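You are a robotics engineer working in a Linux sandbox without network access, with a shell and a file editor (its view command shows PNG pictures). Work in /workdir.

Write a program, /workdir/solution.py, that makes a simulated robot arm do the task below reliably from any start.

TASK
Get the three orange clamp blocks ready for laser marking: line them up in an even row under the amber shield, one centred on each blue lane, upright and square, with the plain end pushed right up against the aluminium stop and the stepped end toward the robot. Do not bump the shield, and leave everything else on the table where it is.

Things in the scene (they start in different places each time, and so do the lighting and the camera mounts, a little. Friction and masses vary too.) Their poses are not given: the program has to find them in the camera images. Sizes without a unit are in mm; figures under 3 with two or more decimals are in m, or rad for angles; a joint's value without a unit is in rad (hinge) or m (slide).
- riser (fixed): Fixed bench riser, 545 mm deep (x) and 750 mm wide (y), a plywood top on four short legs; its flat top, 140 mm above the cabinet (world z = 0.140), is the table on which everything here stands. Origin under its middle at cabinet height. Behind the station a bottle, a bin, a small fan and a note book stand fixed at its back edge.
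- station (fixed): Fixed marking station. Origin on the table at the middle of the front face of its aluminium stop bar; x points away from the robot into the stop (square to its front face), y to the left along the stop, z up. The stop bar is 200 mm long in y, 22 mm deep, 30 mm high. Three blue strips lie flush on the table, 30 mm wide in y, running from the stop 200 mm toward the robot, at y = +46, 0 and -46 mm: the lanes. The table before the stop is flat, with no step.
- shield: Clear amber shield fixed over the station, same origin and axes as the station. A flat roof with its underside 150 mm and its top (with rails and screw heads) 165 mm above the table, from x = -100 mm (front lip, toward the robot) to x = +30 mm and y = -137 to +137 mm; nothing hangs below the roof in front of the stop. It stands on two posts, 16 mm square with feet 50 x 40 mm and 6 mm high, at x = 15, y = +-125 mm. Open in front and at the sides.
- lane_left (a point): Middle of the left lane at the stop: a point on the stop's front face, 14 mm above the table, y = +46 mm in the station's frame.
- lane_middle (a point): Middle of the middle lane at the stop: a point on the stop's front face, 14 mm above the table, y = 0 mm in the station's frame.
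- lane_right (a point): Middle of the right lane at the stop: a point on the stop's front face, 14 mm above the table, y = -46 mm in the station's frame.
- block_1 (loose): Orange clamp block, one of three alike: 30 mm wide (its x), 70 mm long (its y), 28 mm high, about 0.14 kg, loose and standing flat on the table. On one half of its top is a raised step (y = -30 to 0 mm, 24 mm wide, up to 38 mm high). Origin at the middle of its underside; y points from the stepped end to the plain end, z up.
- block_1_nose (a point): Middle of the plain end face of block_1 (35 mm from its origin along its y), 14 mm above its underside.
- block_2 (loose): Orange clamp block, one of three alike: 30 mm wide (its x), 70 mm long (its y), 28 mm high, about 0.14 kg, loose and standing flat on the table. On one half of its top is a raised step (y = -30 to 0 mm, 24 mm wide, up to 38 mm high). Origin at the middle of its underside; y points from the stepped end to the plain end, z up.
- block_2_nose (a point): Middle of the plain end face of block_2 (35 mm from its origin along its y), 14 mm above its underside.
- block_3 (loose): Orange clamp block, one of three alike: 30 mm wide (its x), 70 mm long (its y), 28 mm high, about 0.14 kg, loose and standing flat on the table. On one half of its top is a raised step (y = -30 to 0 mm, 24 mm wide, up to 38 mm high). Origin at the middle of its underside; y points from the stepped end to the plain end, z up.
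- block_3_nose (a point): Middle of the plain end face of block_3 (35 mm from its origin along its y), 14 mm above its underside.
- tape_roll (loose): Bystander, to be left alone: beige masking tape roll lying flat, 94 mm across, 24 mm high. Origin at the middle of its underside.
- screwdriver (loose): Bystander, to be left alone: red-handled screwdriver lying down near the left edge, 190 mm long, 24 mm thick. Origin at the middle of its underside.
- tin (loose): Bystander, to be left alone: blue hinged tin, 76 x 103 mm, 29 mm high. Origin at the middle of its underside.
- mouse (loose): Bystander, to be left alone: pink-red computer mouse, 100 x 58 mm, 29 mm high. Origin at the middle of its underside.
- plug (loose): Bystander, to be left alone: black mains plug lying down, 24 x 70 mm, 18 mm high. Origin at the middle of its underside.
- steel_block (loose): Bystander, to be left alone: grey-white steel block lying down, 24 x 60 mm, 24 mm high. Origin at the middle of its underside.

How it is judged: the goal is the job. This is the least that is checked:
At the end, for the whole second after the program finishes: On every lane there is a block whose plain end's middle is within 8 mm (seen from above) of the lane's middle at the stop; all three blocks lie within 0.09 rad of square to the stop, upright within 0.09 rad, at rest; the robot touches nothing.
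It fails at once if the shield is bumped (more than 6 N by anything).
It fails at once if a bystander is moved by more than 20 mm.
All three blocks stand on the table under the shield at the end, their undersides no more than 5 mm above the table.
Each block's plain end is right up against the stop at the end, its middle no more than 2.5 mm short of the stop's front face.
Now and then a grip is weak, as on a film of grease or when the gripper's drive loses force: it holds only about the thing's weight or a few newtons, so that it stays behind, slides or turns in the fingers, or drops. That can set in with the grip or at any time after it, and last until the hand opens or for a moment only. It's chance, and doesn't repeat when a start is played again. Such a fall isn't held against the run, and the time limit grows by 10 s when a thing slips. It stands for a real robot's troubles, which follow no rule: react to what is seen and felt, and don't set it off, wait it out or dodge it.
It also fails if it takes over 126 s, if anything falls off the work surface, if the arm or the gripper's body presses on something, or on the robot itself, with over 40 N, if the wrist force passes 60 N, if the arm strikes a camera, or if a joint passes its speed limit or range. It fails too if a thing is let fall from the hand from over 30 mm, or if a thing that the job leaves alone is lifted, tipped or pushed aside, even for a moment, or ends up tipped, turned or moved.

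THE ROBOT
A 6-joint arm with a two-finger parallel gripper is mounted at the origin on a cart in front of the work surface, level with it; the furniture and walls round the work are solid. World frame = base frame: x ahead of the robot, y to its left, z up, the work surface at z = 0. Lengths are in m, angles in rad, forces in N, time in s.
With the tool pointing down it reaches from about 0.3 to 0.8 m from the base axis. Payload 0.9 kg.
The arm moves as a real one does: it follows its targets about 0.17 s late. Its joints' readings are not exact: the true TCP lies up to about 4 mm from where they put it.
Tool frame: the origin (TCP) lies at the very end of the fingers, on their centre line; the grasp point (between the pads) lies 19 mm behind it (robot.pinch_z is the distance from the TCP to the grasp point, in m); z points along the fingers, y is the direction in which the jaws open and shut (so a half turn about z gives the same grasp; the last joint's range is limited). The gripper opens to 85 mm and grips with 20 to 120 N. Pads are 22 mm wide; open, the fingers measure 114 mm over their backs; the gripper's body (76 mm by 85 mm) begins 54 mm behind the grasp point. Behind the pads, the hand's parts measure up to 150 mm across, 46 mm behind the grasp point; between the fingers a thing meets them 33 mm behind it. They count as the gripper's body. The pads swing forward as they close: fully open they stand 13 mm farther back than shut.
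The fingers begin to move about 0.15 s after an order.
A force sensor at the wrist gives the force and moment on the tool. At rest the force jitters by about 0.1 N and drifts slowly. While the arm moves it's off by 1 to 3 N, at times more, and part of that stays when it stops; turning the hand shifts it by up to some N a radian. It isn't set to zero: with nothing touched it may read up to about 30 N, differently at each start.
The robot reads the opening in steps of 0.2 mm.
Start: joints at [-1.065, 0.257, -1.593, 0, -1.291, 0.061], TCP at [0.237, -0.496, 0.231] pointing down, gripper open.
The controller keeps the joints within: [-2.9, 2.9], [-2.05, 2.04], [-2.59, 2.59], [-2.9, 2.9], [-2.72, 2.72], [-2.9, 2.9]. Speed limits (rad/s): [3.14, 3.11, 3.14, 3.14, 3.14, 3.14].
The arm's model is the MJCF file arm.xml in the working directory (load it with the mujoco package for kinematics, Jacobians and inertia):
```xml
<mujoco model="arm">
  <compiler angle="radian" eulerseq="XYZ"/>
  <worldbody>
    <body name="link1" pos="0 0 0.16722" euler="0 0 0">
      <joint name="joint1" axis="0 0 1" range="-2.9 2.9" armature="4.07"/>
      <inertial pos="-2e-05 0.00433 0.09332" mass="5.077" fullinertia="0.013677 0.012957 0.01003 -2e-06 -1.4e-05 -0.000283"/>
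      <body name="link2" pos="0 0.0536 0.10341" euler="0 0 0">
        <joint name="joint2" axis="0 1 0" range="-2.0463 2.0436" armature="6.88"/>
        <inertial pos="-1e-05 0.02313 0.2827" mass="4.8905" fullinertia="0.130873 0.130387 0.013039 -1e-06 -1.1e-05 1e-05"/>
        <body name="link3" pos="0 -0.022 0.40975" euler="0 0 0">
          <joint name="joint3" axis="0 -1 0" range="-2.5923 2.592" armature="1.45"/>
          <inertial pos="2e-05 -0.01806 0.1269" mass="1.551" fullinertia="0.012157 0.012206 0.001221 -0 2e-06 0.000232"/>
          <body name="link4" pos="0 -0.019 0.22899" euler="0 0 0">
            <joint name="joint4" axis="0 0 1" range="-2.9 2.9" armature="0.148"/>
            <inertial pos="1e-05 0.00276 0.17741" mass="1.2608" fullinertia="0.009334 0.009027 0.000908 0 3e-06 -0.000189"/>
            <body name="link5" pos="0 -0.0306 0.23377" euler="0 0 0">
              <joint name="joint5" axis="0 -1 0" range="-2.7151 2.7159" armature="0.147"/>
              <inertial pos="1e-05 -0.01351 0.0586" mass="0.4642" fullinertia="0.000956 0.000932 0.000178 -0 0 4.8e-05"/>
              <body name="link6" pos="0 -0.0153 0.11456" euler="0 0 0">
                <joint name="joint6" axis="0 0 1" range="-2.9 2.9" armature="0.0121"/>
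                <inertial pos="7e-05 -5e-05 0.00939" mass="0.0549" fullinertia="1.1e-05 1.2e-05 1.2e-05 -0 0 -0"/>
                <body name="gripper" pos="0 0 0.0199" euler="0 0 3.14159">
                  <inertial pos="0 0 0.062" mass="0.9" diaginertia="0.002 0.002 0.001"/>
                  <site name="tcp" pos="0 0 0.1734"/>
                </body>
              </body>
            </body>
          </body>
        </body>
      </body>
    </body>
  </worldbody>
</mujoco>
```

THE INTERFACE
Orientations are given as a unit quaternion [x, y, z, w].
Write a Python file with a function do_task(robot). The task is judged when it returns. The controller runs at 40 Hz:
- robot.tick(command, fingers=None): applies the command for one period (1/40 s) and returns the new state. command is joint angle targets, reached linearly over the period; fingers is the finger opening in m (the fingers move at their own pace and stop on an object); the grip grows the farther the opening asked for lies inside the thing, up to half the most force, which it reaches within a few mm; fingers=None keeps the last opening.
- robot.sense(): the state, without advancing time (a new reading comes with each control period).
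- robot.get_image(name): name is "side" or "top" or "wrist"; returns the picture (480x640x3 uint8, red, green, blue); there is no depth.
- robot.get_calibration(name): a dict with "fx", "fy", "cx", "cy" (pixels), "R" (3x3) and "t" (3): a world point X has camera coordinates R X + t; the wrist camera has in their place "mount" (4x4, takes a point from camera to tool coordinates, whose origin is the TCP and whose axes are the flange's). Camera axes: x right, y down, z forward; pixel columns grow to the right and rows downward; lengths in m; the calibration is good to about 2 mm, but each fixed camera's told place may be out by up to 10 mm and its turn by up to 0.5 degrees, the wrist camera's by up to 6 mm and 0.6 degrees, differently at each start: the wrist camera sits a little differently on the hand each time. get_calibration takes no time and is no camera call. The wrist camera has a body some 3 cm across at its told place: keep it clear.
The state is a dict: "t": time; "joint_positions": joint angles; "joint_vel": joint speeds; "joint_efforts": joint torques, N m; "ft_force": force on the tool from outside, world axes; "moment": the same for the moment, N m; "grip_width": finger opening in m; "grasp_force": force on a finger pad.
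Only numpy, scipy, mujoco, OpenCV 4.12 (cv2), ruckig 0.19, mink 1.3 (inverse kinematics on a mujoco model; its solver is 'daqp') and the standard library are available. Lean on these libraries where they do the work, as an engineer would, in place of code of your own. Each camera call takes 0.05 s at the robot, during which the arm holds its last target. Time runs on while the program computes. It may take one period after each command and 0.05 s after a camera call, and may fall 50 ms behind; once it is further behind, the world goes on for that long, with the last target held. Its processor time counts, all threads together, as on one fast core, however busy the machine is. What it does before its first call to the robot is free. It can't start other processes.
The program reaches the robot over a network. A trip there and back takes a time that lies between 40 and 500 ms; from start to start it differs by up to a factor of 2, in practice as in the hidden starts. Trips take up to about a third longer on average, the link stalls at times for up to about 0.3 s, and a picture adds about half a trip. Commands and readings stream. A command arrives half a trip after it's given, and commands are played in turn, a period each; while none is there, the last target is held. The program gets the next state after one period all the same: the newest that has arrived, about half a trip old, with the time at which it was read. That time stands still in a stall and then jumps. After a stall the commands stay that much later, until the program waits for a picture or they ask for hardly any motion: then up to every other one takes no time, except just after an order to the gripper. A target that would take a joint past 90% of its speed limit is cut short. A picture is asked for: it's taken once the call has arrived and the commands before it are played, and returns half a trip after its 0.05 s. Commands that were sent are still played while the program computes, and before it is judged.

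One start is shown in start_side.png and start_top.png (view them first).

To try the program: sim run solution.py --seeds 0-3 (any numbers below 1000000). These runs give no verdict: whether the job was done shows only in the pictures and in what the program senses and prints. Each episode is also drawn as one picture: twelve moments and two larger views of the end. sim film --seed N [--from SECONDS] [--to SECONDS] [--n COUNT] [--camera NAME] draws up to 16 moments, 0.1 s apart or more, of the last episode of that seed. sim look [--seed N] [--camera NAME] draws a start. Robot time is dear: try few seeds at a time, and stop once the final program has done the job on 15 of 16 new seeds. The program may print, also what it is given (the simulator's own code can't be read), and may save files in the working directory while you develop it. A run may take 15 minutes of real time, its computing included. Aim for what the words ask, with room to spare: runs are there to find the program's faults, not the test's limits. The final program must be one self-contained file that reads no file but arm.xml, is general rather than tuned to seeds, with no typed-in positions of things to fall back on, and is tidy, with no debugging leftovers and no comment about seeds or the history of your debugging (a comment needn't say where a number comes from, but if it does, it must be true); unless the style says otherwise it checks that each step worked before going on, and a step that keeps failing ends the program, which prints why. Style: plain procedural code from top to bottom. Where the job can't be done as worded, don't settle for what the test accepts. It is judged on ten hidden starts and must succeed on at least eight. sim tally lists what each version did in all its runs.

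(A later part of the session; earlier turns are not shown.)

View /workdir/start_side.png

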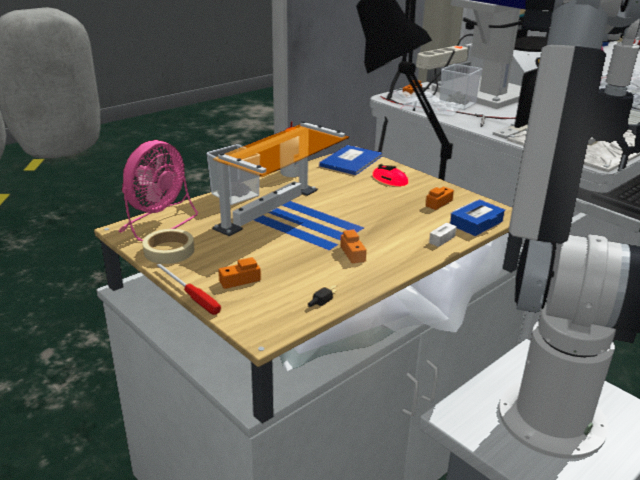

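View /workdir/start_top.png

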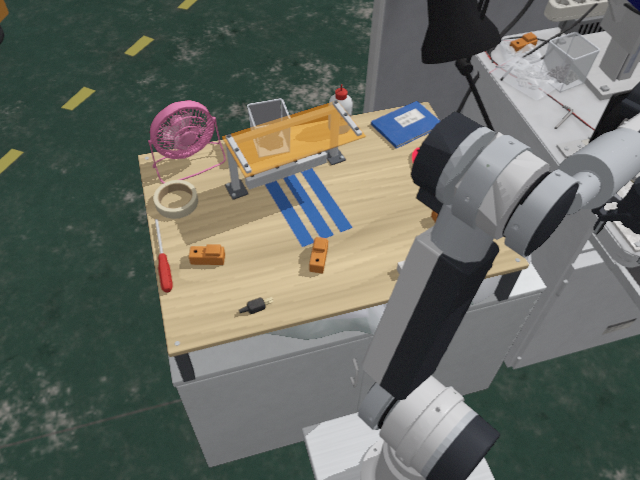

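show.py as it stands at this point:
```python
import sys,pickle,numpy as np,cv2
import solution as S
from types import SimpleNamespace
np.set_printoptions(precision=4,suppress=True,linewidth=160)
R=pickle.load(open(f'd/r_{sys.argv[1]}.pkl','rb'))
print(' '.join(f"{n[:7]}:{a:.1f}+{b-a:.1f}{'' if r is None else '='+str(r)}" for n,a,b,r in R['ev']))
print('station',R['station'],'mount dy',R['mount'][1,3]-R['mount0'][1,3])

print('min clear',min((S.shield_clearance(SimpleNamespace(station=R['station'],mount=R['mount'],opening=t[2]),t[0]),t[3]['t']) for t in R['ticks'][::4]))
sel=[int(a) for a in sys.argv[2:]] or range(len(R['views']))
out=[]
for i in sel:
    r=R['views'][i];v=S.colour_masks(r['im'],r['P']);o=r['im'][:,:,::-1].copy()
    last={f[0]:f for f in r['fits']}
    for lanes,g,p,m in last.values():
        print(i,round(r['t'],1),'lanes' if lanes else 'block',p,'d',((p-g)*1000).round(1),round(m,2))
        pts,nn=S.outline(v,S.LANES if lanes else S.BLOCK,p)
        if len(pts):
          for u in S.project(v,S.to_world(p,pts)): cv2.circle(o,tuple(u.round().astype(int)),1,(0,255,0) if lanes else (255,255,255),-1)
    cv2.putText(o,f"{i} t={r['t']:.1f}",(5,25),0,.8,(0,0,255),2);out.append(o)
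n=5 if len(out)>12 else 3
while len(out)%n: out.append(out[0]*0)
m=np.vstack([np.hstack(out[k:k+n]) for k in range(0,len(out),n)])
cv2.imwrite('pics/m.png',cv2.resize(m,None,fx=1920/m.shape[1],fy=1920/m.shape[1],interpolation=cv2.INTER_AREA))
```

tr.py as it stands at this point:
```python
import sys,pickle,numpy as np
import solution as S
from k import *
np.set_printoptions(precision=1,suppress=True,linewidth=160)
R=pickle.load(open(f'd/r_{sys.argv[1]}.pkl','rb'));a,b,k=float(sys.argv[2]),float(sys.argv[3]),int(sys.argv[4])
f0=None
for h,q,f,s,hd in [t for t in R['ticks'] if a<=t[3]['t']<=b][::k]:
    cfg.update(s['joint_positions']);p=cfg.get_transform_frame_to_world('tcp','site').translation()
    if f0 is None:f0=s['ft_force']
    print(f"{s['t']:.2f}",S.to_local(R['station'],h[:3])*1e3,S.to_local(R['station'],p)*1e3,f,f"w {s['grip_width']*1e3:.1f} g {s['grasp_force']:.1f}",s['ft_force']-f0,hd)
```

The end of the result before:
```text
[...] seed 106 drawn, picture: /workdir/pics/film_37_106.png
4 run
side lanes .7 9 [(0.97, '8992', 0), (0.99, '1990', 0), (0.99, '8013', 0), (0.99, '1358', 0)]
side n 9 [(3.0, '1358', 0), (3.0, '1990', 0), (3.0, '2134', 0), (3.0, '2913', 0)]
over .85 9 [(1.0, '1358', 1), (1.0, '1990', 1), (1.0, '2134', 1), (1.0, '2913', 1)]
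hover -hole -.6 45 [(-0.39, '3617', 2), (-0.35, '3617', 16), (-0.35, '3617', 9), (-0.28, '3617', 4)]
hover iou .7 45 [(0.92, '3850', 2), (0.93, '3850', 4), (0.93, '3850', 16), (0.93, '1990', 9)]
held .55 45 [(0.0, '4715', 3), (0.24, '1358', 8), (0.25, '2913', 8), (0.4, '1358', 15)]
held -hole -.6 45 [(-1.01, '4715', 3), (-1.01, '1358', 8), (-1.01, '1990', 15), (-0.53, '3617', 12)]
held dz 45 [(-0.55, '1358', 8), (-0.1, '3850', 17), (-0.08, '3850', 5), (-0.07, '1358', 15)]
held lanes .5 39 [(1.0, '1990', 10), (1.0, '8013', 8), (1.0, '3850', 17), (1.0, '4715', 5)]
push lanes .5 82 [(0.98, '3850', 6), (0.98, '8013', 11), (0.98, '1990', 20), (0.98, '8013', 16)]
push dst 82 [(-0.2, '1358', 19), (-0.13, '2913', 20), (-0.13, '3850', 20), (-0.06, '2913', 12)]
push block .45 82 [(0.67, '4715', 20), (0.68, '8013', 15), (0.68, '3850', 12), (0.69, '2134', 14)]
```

```bash
cd /workdir; python show.py 1990 14 15 16 | tail -5; python tr.py 1990 56 62 8
```

View /workdir/pics/m.png

```text
station [ 0.6844  0.015   0.14   -0.0733] mount dy 0.00029122663500017777
min clear (np.float64(0.02059198286308365), 73.7333)
14 54.7 block [ 0.4999 -0.2502  0.1384  5.3187] d [ 0.1  0.1 -1.6  0.4] 1.0
15 60.2 block [0.5294 0.0718 0.1383 6.2099] d [  1.2  -0.8 -15.7   0. ] 0.52
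16 62.4 block [ 0.5452  0.0702  0.137  -0.0722] d [-0.   0.1 -3.   0.3] 1.0
56.00 [-164.5 -278.    10. ] [-168.  -274.    20.8] 0.027 w 59.9 g 0.0 [0. 0. 0.] False
56.20 [-164.5 -278.    10. ] [-165.4 -277.7   10.6] 0.027 w 59.9 g 0.0 [-0.2 -0.   0.1] False
56.41 [-164.5 -278.    10. ] [-164.5 -277.9   10.6] 0.027 w 59.9 g 0.0 [-0.1  0.1  0.3] False
56.59 [-164.5 -278.    10. ] [-164.4 -277.9   10.3] 0.027 w 35.4 g 0.0 [-0.   0.2  0.3] False
56.81 [-164.5 -278.    10. ] [-164.1 -278.1   10.5] 0.027 w 28.9 g 61.3 [0.2 0.7 5.8] False
56.98 [-164.5 -278.    17.6] [-164.2 -278.    10.3] 0.027 w 30.0 g 3.1 [-0.1  0.5  0.7] True
57.21 [-164.5 -278.    24. ] [-164.2 -278.1   10.2] 0.027 w 30.0 g 2.5 [-0.1  0.7  0.5] True
57.38 [-164.4 -268.7   24. ] [-166.9 -278.1   10.2] 0.027 w 30.0 g 2.4 [ 0.1  0.7 -0.4] True
57.61 [-163.9 -232.9   24. ] [-165.3 -278.5   21.6] 0.027 w 30.0 g 1.9 [0.5 0.  0.1] True
57.82 [-163.3 -192.7   24. ] [-163.8 -271.9   25.2] 0.027 w 30.0 g 2.5 [-0.3 -1.8  0.1] True
58.01 [-162.8 -152.6   24. ] [-163.8 -241.6   24.6] 0.027 w 30.0 g 2.6 [-0.5  0.   0.7] True
58.17 [-162.2 -112.4   24. ] [-162.9 -210.3   25. ] 0.027 w 28.1 g 51.8 [-0.4 -0.7  0.9] True
58.39 [-161.7  -72.3   24. ] [-162.4 -165.2   24.9] 0.027 w 28.1 g 51.9 [-0.4  0.   0. ] True
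58.62 [-161.1  -32.1   24. ] [-161.9 -121.6   24.9] 0.027 w 28.1 g 51.9 [-0.1 -0.7 -0.2] True
58.80 [-160.5    8.    24. ] [-161.5  -87.8   24.9] 0.027 w 28.1 g 51.9 [-0.7 -1.  -0.1] True
59.01 [-160.1   40.4   24. ] [-161.   -46.5   24.8] 0.027 w 28.1 g 52.3 [-1.3 -1.3  4.7] True
59.22 [-160.   46.   24.] [-162.3   -5.3   24.9] 0.027 w 28.1 g 51.9 [-1.2 -0.2  0.3] True
59.42 [-160.   46.   24.] [-162.    30.3   24.9] 0.0297 w 28.1 g 51.8 [-0.2  1.2 -0.6] False
59.62 [-160.   46.   24.] [-160.2   43.9   24.8] 0.0297 w 28.1 g 52.3 [-0.6 -1.   3.4] False
60.26 [-160.   46.   24.] [-159.7   45.6   24.6] 0.042 w 29.8 g 7.8 [-1.  -1.6  5.4] False
60.41 [-160.   46.   24.] [-159.7   45.6   24.6] 0.042 w 29.8 g 7.8 [-1.  -1.7  5.4] False
60.66 [-160.3   46.    24.6] [-159.9   45.8   24.1] 0.042 w 39.2 g 0.0 [-0.4 -0.3 -0. ] False
60.85 [-168.2   46.    41.6] [-160.    46.1   23.9] 0.042 w 42.0 g 0.0 [-0.2 -0.1  0.4] False
61.01 [-173.1   46.    52. ] [-160.    46.2   23.9] 0.042 w 42.0 g 0.0 [ 0.  -0.1  0.2] False
61.24 [-177.4   46.    58.6] [-166.1   46.    34.2] 0.06 w 42.0 g 0.0 [-0.  -0.2  0.3] False
61.44 [-192.4   46.    81.2] [-171.6   46.3   49.5] 0.06 w 42.0 g 0.0 [-0.2 -0.3  0.3] False
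61.64 [-195.   46.   85.] [-176.5   45.9   56.3] 0.06 w 59.5 g 0.0 [ 0.7  0.1 -0.1] False
61.86 [-195.   46.   85.] [-188.2   46.7   79.6] 0.06 w 59.9 g 0.0 [ 0.1 -0.2  1. ] False
```

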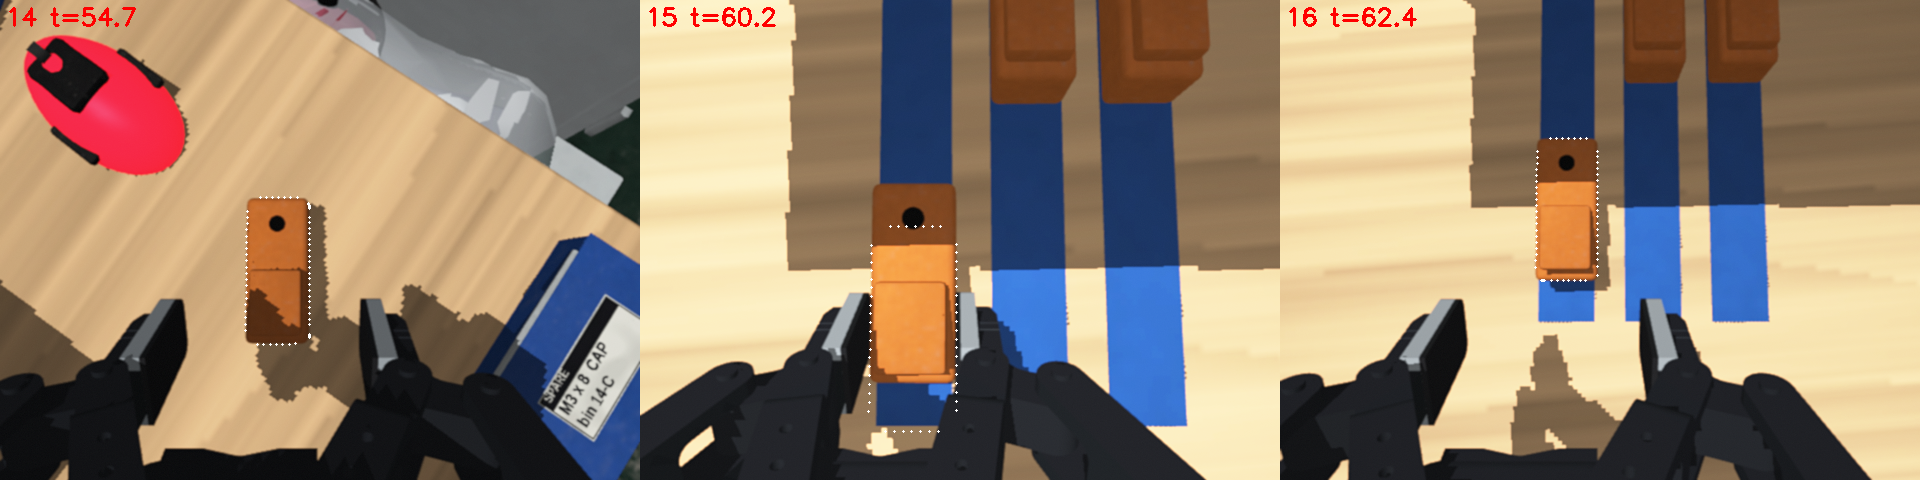

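```bash
cd /workdir; md5sum solution.py; sim run solution.py --seeds 200-207
```

```text
9cc392dcdf87d8b38a327a68f57fe35e  solution.py
seed 200: ran (82.75 s, 0.68 s of it while the program computed)
  peaks (forces smoothed over 0.04 s; joint_speed as a share of its limit): {'wrist_N': 26.35, 'joint_speed': 0.72}
  printed:
    lane at y = -46 mm, t = 4.1 s
      set down -0.9 mm off the lane, skew +0.008 rad
      gap -2.5 mm, +0.7 mm off the lane, skew +0.009 rad
    lane at y = +0 mm, t = 22.1 s
      set down -0.6 mm off the lane, skew -0.001 rad
      gap -2.2 mm, +1.1 mm off the lane, skew +0.003 rad
    lane at y = +46 mm, t = 51.6 s
      set down -0.6 mm off the lane, skew -0.015 rad
      gap -1.8 mm, +1.6 mm off the lane, skew +0.005 rad
    all three blocks are at the stop, t = 80.9 s
seed 201: ran (79.99 s, 0.53 s of it while the program computed)
  peaks (forces smoothed over 0.04 s; joint_speed as a share of its limit): {'wrist_N': 23.09, 'joint_speed': 0.72}
  printed:
    lane at y = -46 mm, t = 4.2 s
      set down -0.9 mm off the lane, skew -0.014 rad
      gap -1.1 mm, -0.8 mm off the lane, skew -0.009 rad
    lane at y = +0 mm, t = 36.4 s
      set down -0.8 mm off the lane, skew -0.015 rad
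      gap -0.9 mm, -3.6 mm off the lane, skew -0.011 rad
    lane at y = +46 mm, t = 57.0 s
      set down -0.3 mm off the lane, skew -0.020 rad
      gap -1.5 mm, -2.6 mm off the lane, skew -0.011 rad
    all three blocks are at the stop, t = 78.1 s
seed 202: ran (72.94 s, 0.54 s of it while the program computed)
  peaks (forces smoothed over 0.04 s; joint_speed as a share of its limit): {'wrist_N': 21.77, 'joint_speed': 0.71}
  printed:
    lane at y = +46 mm, t = 4.0 s
      set down +0.0 mm off the lane, skew +0.015 rad
      gap -0.4 mm, -0.6 mm off the lane, skew +0.004 rad
    lane at y = +0 mm, t = 31.4 s
      set down -0.5 mm off the lane, skew +0.033 rad
      gap -0.7 mm, +1.0 mm off the lane, skew +0.006 rad
    lane at y = -46 mm, t = 50.7 s
      set down -1.0 mm off the lane, skew +0.022 rad
      gap +1.2 mm, +0.3 mm off the lane, skew +0.003 rad
    all three blocks are at the stop, t = 71.1 s
seed 203: ran (87.06 s, 0.46 s of it while the program computed)
  peaks (forces smoothed over 0.04 s; joint_speed as a share of its limit): {'wrist_N': 25.41, 'joint_speed': 0.72}
  printed:
    lane at y = -46 mm, t = 4.2 s
      set down -0.4 mm off the lane, skew -0.004 rad
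      gap -1.6 mm, -0.1 mm off the lane, skew +0.003 rad
    lane at y = +0 mm, t = 33.8 s
      set down -0.6 mm off the lane, skew -0.002 rad
      gap -1.3 mm, +0.7 mm off the lane, skew +0.010 rad
    lane at y = +46 mm, t = 64.3 s
      set down +0.0 mm off the lane, skew -0.011 rad
      gap -2.2 mm, -0.3 mm off the lane, skew -0.002 rad
    all three blocks are at the stop, t = 85.1 s
seed 204: ran (96.09 s, 0.69 s of it while the program computed)
  peaks (forces smoothed over 0.04 s; joint_speed as a share of its limit): {'wrist_N': 25.87, 'joint_speed': 0.72}
  printed:
    lane at y = -46 mm, t = 4.3 s
      set down -0.3 mm off the lane, skew -0.003 rad
      gap -2.4 mm, -0.1 mm off the lane, skew +0.002 rad
    lane at y = +0 mm, t = 33.8 s
      set down -0.4 mm off the lane, skew -0.011 rad
      gap -2.1 mm, +0.5 mm off the lane, skew +0.004 rad
    lane at y = +46 mm, t = 63.8 s
      the block had slid down in the fingers
      set down -0.3 mm off the lane, skew -0.025 rad
      gap +0.0 mm, +2.0 mm off the lane, skew +0.010 rad
    all three blocks are at the stop, t = 94.0 s
seed 205: ran (81.9 s, 0.42 s of it while the program computed)
  peaks (forces smoothed over 0.04 s; joint_speed as a share of its limit): {'wrist_N': 23.71, 'joint_speed': 0.72}
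  printed:
    lane at y = -46 mm, t = 4.0 s
      set down +0.3 mm off the lane, skew -0.012 rad
      gap -1.5 mm, -1.1 mm off the lane, skew -0.004 rad
    lane at y = +0 mm, t = 31.8 s
      set down +0.6 mm off the lane, skew -0.016 rad
      gap -1.2 mm, -1.6 mm off the lane, skew -0.003 rad
    lane at y = +46 mm, t = 50.9 s
      set down -0.5 mm off the lane, skew -0.003 rad
      gap -0.8 mm, -2.0 mm off the lane, skew -0.007 rad
    all three blocks are at the stop, t = 80.1 s
seed 206: ran (85.85 s, 0.53 s of it while the program computed)
  peaks (forces smoothed over 0.04 s; joint_speed as a share of its limit): {'wrist_N': 25.01, 'joint_speed': 0.72}
  printed:
    lane at y = -46 mm, t = 4.0 s
      set down -0.1 mm off the lane, skew -0.007 rad
      gap -2.3 mm, -0.4 mm off the lane, skew -0.002 rad
    lane at y = +0 mm, t = 33.1 s
      the block had slid down in the fingers
      set down -0.3 mm off the lane, skew +0.002 rad
      gap -1.7 mm, +0.2 mm off the lane, skew +0.008 rad
    lane at y = +46 mm, t = 63.4 s
      set down -0.1 mm off the lane, skew -0.001 rad
      gap -1.2 mm, -0.2 mm off the lane, skew +0.004 rad
    all three blocks are at the stop, t = 84.0 s
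seed 207: ran (74.86 s, 0.63 s of it while the program computed)
  peaks (forces smoothed over 0.04 s; joint_speed as a share of its limit): {'wrist_N': 24.17, 'joint_speed': 0.72}
  printed:
    lane at y = -46 mm, t = 4.0 s
      set down -0.5 mm off the lane, skew -0.009 rad
      gap -1.5 mm, +1.3 mm off the lane, skew -0.006 rad
    lane at y = +0 mm, t = 22.8 s
      set down +0.2 mm off the lane, skew -0.011 rad
      gap -1.5 mm, -1.0 mm off the lane, skew +0.001 rad
    lane at y = +46 mm, t = 42.3 s
      set down -0.4 mm off the lane, skew -0.004 rad
      gap -1.4 mm, -1.2 mm off the lane, skew +0.003 rad
    all three blocks are at the stop, t = 73.0 s
seed 200 drawn, picture: /workdir/pics/film_45_200.png
seed 201 drawn, picture: /workdir/pics/film_45_201.png
seed 202 drawn, picture: /workdir/pics/film_45_202.png
seed 203 drawn, picture: /workdir/pics/film_45_203.png
seed 204 drawn, picture: /workdir/pics/film_45_204.png
seed 205 drawn, picture: /workdir/pics/film_45_205.png
seed 206 drawn, picture: /workdir/pics/film_45_206.png
seed 207 drawn, picture: /workdir/pics/film_45_207.png
8 run
```

```bash
cd /workdir; sim run solution.py --seeds 208-215 | grep -v "lane at\|drawn"; python - <<'E'
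import cv2,numpy as np,glob
ims=[]
for s in range(200,216):
    f=sorted(glob.glob(f'pics/film_*_{s}.png'))[-1];im=cv2.imread(f)
    a=cv2.resize(im[675:,:600],(320,240),interpolation=cv2.INTER_AREA);b=cv2.resize(im[760:1030,720:1080],(320,240));o=np.hstack([a,b]);cv2.putText(o,str(s),(250,25),0,.8,(0,0,255),2);ims.append(o)
ims+=[ims[0]*0]*2
cv2.imwrite('pics/m.png',np.vstack([np.hstack(ims[k:k+3]) for k in range(0,18,3)]))
E
```

View /workdir/pics/m.png

```text
seed 208: ran (81.46 s, 0.48 s of it while the program computed)
  peaks (forces smoothed over 0.04 s; joint_speed as a share of its limit): {'wrist_N': 22.94, 'joint_speed': 0.72}
  printed:
      set down -0.4 mm off the lane, skew -0.006 rad
      gap -0.9 mm, -1.1 mm off the lane, skew -0.009 rad
      the block had slid down in the fingers
      set down -3.8 mm off the lane, skew -0.018 rad
      gap -0.6 mm, -3.8 mm off the lane, skew -0.024 rad
      set down -0.5 mm off the lane, skew -0.003 rad
      gap -0.9 mm, -1.5 mm off the lane, skew -0.003 rad
    all three blocks are at the stop, t = 79.6 s
seed 209: ran (72.56 s, 0.34 s of it while the program computed)
  peaks (forces smoothed over 0.04 s; joint_speed as a share of its limit): {'wrist_N': 23.04, 'joint_speed': 0.72}
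  printed:
      set down -0.4 mm off the lane, skew -0.005 rad
      gap -1.6 mm, +0.5 mm off the lane, skew +0.001 rad
      set down -0.4 mm off the lane, skew -0.009 rad
      gap -1.5 mm, +0.8 mm off the lane, skew -0.003 rad
      set down +0.3 mm off the lane, skew +0.007 rad
      gap -1.8 mm, -0.6 mm off the lane, skew -0.007 rad
    all three blocks are at the stop, t = 70.7 s
seed 210: ran (88.43 s, 0.51 s of it while the program computed)
  peaks (forces smoothed over 0.04 s; joint_speed as a share of its limit): {'wrist_N': 23.26, 'joint_speed': 0.72}
  printed:
      set down -0.6 mm off the lane, skew -0.006 rad
      gap -1.4 mm, +2.9 mm off the lane, skew +0.005 rad
      set down -0.5 mm off the lane, skew -0.016 rad
      gap -1.4 mm, +1.0 mm off the lane, skew +0.009 rad
      set down -0.2 mm off the lane, skew +0.011 rad
      gap +0.0 mm, +2.2 mm off the lane, skew +0.011 rad
    all three blocks are at the stop, t = 86.5 s
seed 211: ran (73.73 s, 0.46 s of it while the program computed)
  peaks (forces smoothed over 0.04 s; joint_speed as a share of its limit): {'wrist_N': 22.5, 'joint_speed': 0.72}
  printed:
      set down -0.1 mm off the lane, skew -0.009 rad
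      gap -1.4 mm, -1.8 mm off the lane, skew -0.011 rad
      set down -0.3 mm off the lane, skew -0.020 rad
      gap -1.3 mm, -1.5 mm off the lane, skew -0.003 rad
      set down -0.3 mm off the lane, skew -0.005 rad
      gap -1.1 mm, -2.2 mm off the lane, skew -0.003 rad
    all three blocks are at the stop, t = 71.9 s
seed 212: ran (77.24 s, 0.54 s of it while the program computed)
  peaks (forces smoothed over 0.04 s; joint_speed as a share of its limit): {'wrist_N': 25.15, 'joint_speed': 0.72}
  printed:
      set down -0.3 mm off the lane, skew +0.004 rad
      gap -0.4 mm, +3.4 mm off the lane, skew +0.012 rad
      set down -1.0 mm off the lane, skew +0.019 rad
      gap -0.6 mm, +2.1 mm off the lane, skew +0.010 rad
      set down -1.2 mm off the lane, skew +0.020 rad
      gap -0.9 mm, +1.7 mm off the lane, skew +0.011 rad
    all three blocks are at the stop, t = 75.3 s
seed 213: ran (71.26 s, 0.55 s of it while the program computed)
  peaks (forces smoothed over 0.04 s; joint_speed as a share of its limit): {'wrist_N': 22.52, 'joint_speed': 0.72}
  printed:
      the block had slid down in the fingers
      set down -0.5 mm off the lane, skew +0.008 rad
      gap -0.1 mm, +0.2 mm off the lane, skew -0.001 rad
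      the block had slid down in the fingers
      set down +0.4 mm off the lane, skew +0.005 rad
      gap -0.4 mm, -0.3 mm off the lane, skew -0.000 rad
      set down +0.1 mm off the lane, skew +0.005 rad
      gap +0.6 mm, -0.1 mm off the lane, skew +0.003 rad
    all three blocks are at the stop, t = 69.4 s
seed 214: ran (80.23 s, 0.42 s of it while the program computed)
  peaks (forces smoothed over 0.04 s; joint_speed as a share of its limit): {'wrist_N': 24.82, 'joint_speed': 0.72}
  printed:
      set down +0.2 mm off the lane, skew +0.007 rad
      gap -1.5 mm, +1.0 mm off the lane, skew -0.001 rad
      set down +0.3 mm off the lane, skew +0.007 rad
      gap -1.5 mm, +0.8 mm off the lane, skew +0.001 rad
      set down -1.5 mm off the lane, skew +0.004 rad
      gap -0.8 mm, +0.2 mm off the lane, skew -0.002 rad
    all three blocks are at the stop, t = 78.3 s
seed 215: ran (77.83 s, 0.45 s of it while the program computed)
  peaks (forces smoothed over 0.04 s; joint_speed as a share of its limit): {'wrist_N': 24.75, 'joint_speed': 0.71}
  printed:
      set down -0.4 mm off the lane, skew +0.008 rad
      gap -1.1 mm, +3.1 mm off the lane, skew +0.016 rad
      set down -0.4 mm off the lane, skew +0.012 rad
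      gap -0.6 mm, +2.7 mm off the lane, skew +0.011 rad
      set down -0.8 mm off the lane, skew +0.003 rad
      gap -0.4 mm, +2.8 mm off the lane, skew +0.012 rad
    all three blocks are at the stop, t = 75.8 s
8 run
```

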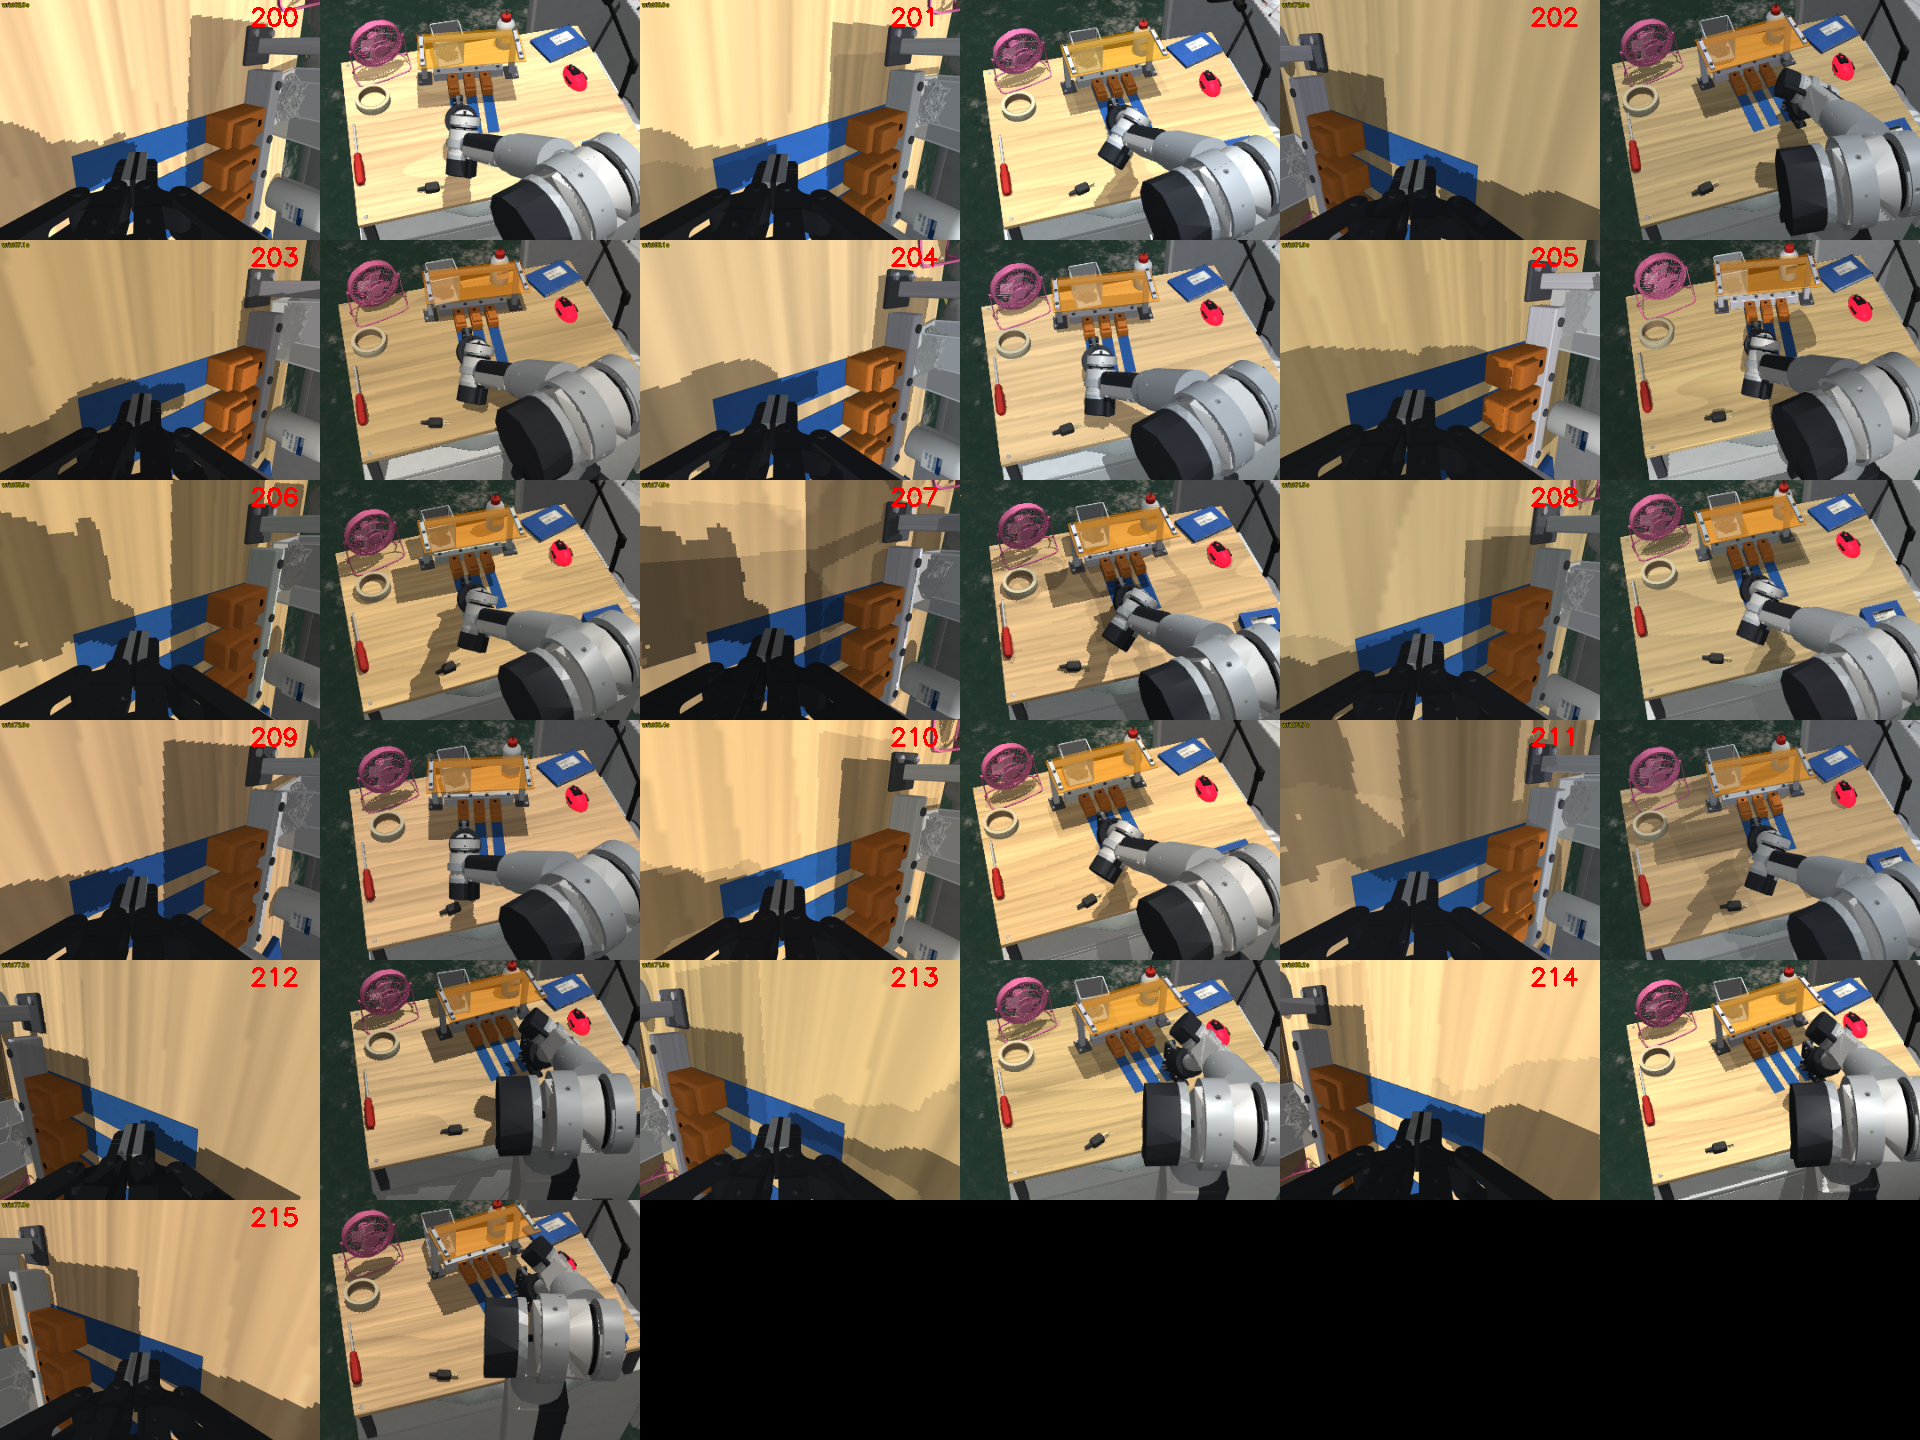

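```bash
cd /workdir; python - <<'E'
import cv2,numpy as np,glob
ims=[]
for s in range(200,216):
    im=cv2.imread(sorted(glob.glob(f'pics/film_*_{s}.png'))[-1]);a=im[50:180,35:255];b=im[500:630,935:1155]
    ims.append(cv2.resize(np.clip(cv2.absdiff(a,b).astype(int)*3+a//4,0,255).astype('uint8'),None,fx=2.15,fy=2.15))
cv2.imwrite('pics/m.png',np.vstack([np.hstack(ims[k:k+4]) for k in range(0,16,4)]))
E
sim tally solution.py; md5sum solution.py; python -m pyflakes solution.py 2>&1 | head -3; grep -n "#" solution.py | grep -v -- "-----"; mkdir -p dev; mv p0.py p1.py k.py t?.py tr.py show.py aud.py off.py ed.py hook.py fault.py dev.py devf.py d dev/; ls
```

View /workdir/pics/m.png

```text
versions 1-2: 2 runs
version 3, dev.py: 1 runs, on seeds 1; peak wrist force 27 N, highest fall 1 mm, largest shift of a thing to be left alone 0 mm
version 4, dev.py: 2 runs, on seeds 1,5; peak wrist force 22 N, highest fall 0 mm, largest shift of a thing to be left alone 0 mm
version 5, dev.py: 2 runs, on seeds 1,5; peak wrist force 62 N, highest fall 0 mm, largest shift of a thing to be left alone 0 mm
version 6, dev.py: 4 runs, on seeds 5,12,21-22; peak wrist force 27 N, highest fall 0 mm, largest shift of a thing to be left alone 0 mm
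version 7, dev.py: 4 runs, on seeds 11,18,21-22; peak wrist force 27 N, highest fall 0 mm, largest shift of a thing to be left alone 0 mm
version 8, devf.py: 2 runs, on seeds 1,18; peak wrist force 24 N, highest fall 7 mm, largest shift of a thing to be left alone 0 mm
version 9, devf.py: 2 runs, on seeds 1,21; peak wrist force 24 N, highest fall 4 mm, largest shift of a thing to be left alone 0 mm
version 10, devf.py: 2 runs, on seeds 11,21; peak wrist force 26 N, highest fall 5 mm, largest shift of a thing to be left alone 0 mm
version 11, solution.py: 8 runs, on seeds 100-107; peak wrist force 25 N, highest fall 8 mm, largest shift of a thing to be left alone 0 mm
version 12, dev.py: 4 runs, on seeds 100,102,104,106; peak wrist force 23 N, highest fall 8 mm, largest shift of a thing to be left alone 0 mm
version 13, dev.py: 4 runs, on seeds 100,102,104,106; peak wrist force 26 N, highest fall 0 mm, largest shift of a thing to be left alone 0 mm
version 14, solution.py as it stands: 16 runs, on seeds 200-215; peak wrist force 26 N, highest fall 0 mm, largest shift of a thing to be left alone 0 mm
9cc392dcdf87d8b38a327a68f57fe35e  solution.py
31:# Convex parts of a block as the cameras see it, with its rounded edges taken as bevels.
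34:HOLE = np.array([0.023, 0.0, 0.028])    # dark hole in the top of a block's plain half
35:# The lanes show 2 mm past the stop's face, under its rounded lower edge.
39:# Spheres (x, y, z, radius) round the hand in the tool frame.
46:FINGER_FREE_ROWS = 300                  # the fingers show only below this row of a wrist picture
50:# Angles off the direction away from the robot. The limits keep the wrist from leaning outward.
51:MAX_HEADINGS = np.radians([95, 115])    # preferred, and if the shield leaves no choice
55:FIRM_GRIP, LIGHT_GRIP = 0.027, 0.0297   # openings asked for on the 30 mm block
57:# Where blocks are set down, in the station's frame: to be pushed, and to be picked again.
60:PUSH_TILTS = np.radians([32, 40])       # at the start and at the stop
62:PUSH_LEAD = 0.006                       # the pushing edge lies this far ahead of the TCP
67:FAST, CARRY, NEAR, PUSH, CREEP = 0.35, 0.20, 0.12, 0.06, 0.003     # hand speeds
267:    # About -0.5 on wood, 0 on grey and above 0.1 on the lanes, in light and in shade.
272:    # The fingers are near black, with grey pads beside the black.
394:    # Blue on a lane counts for a match; blue beside a lane and wood on one count against it.
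593:    # Held lightly, a block that meets the table early slides in the pads and does not load the wrist.
616:        # A well held block lies midway between the pads, which shows the camera's sideways mounting error.
648:        # The readings come late and the arm is stiff, so the target may lead them only a little.
740:        # Nearest block first, to clear the lanes; farthest lane from the camera first, to keep its view.
arm.xml
dev
pics
solution.py
start_side.png
start_top.png
mv: cannot stat 'tr.py': No such file or directory
```

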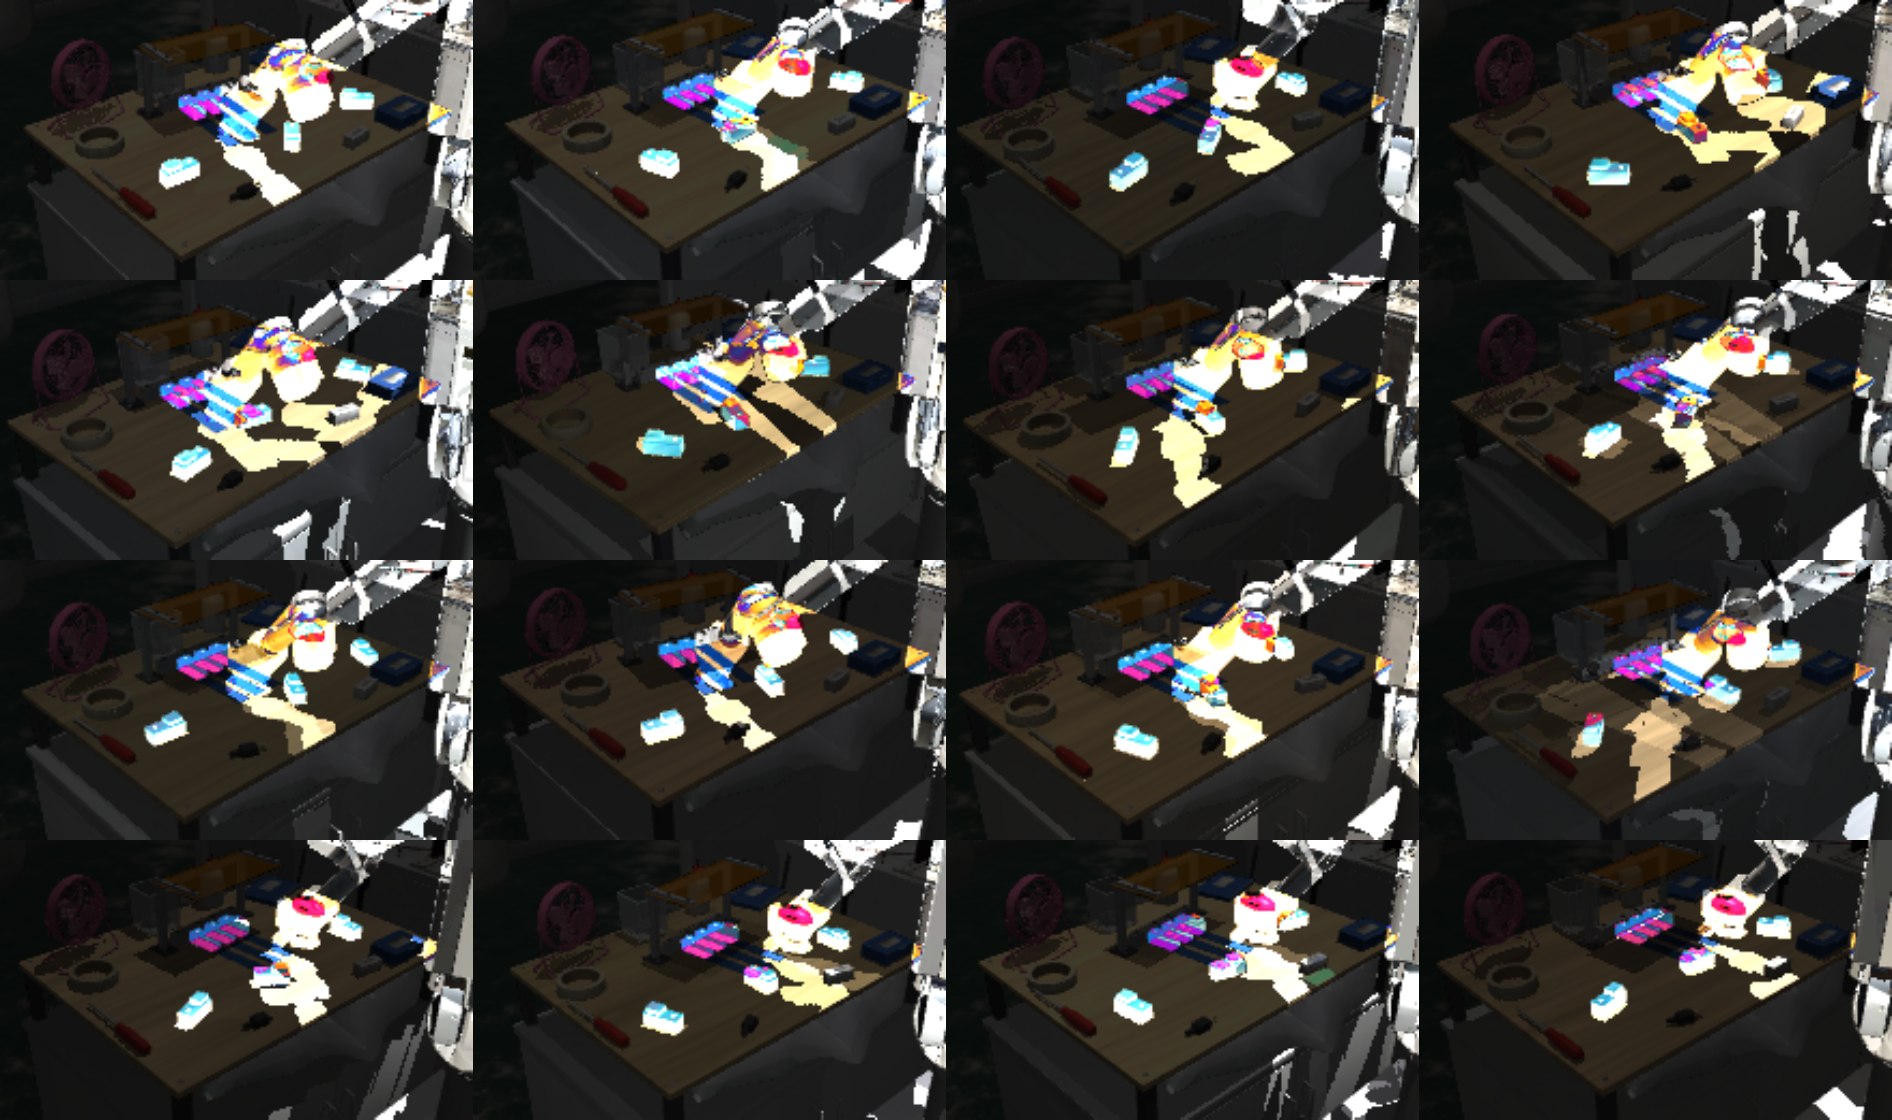

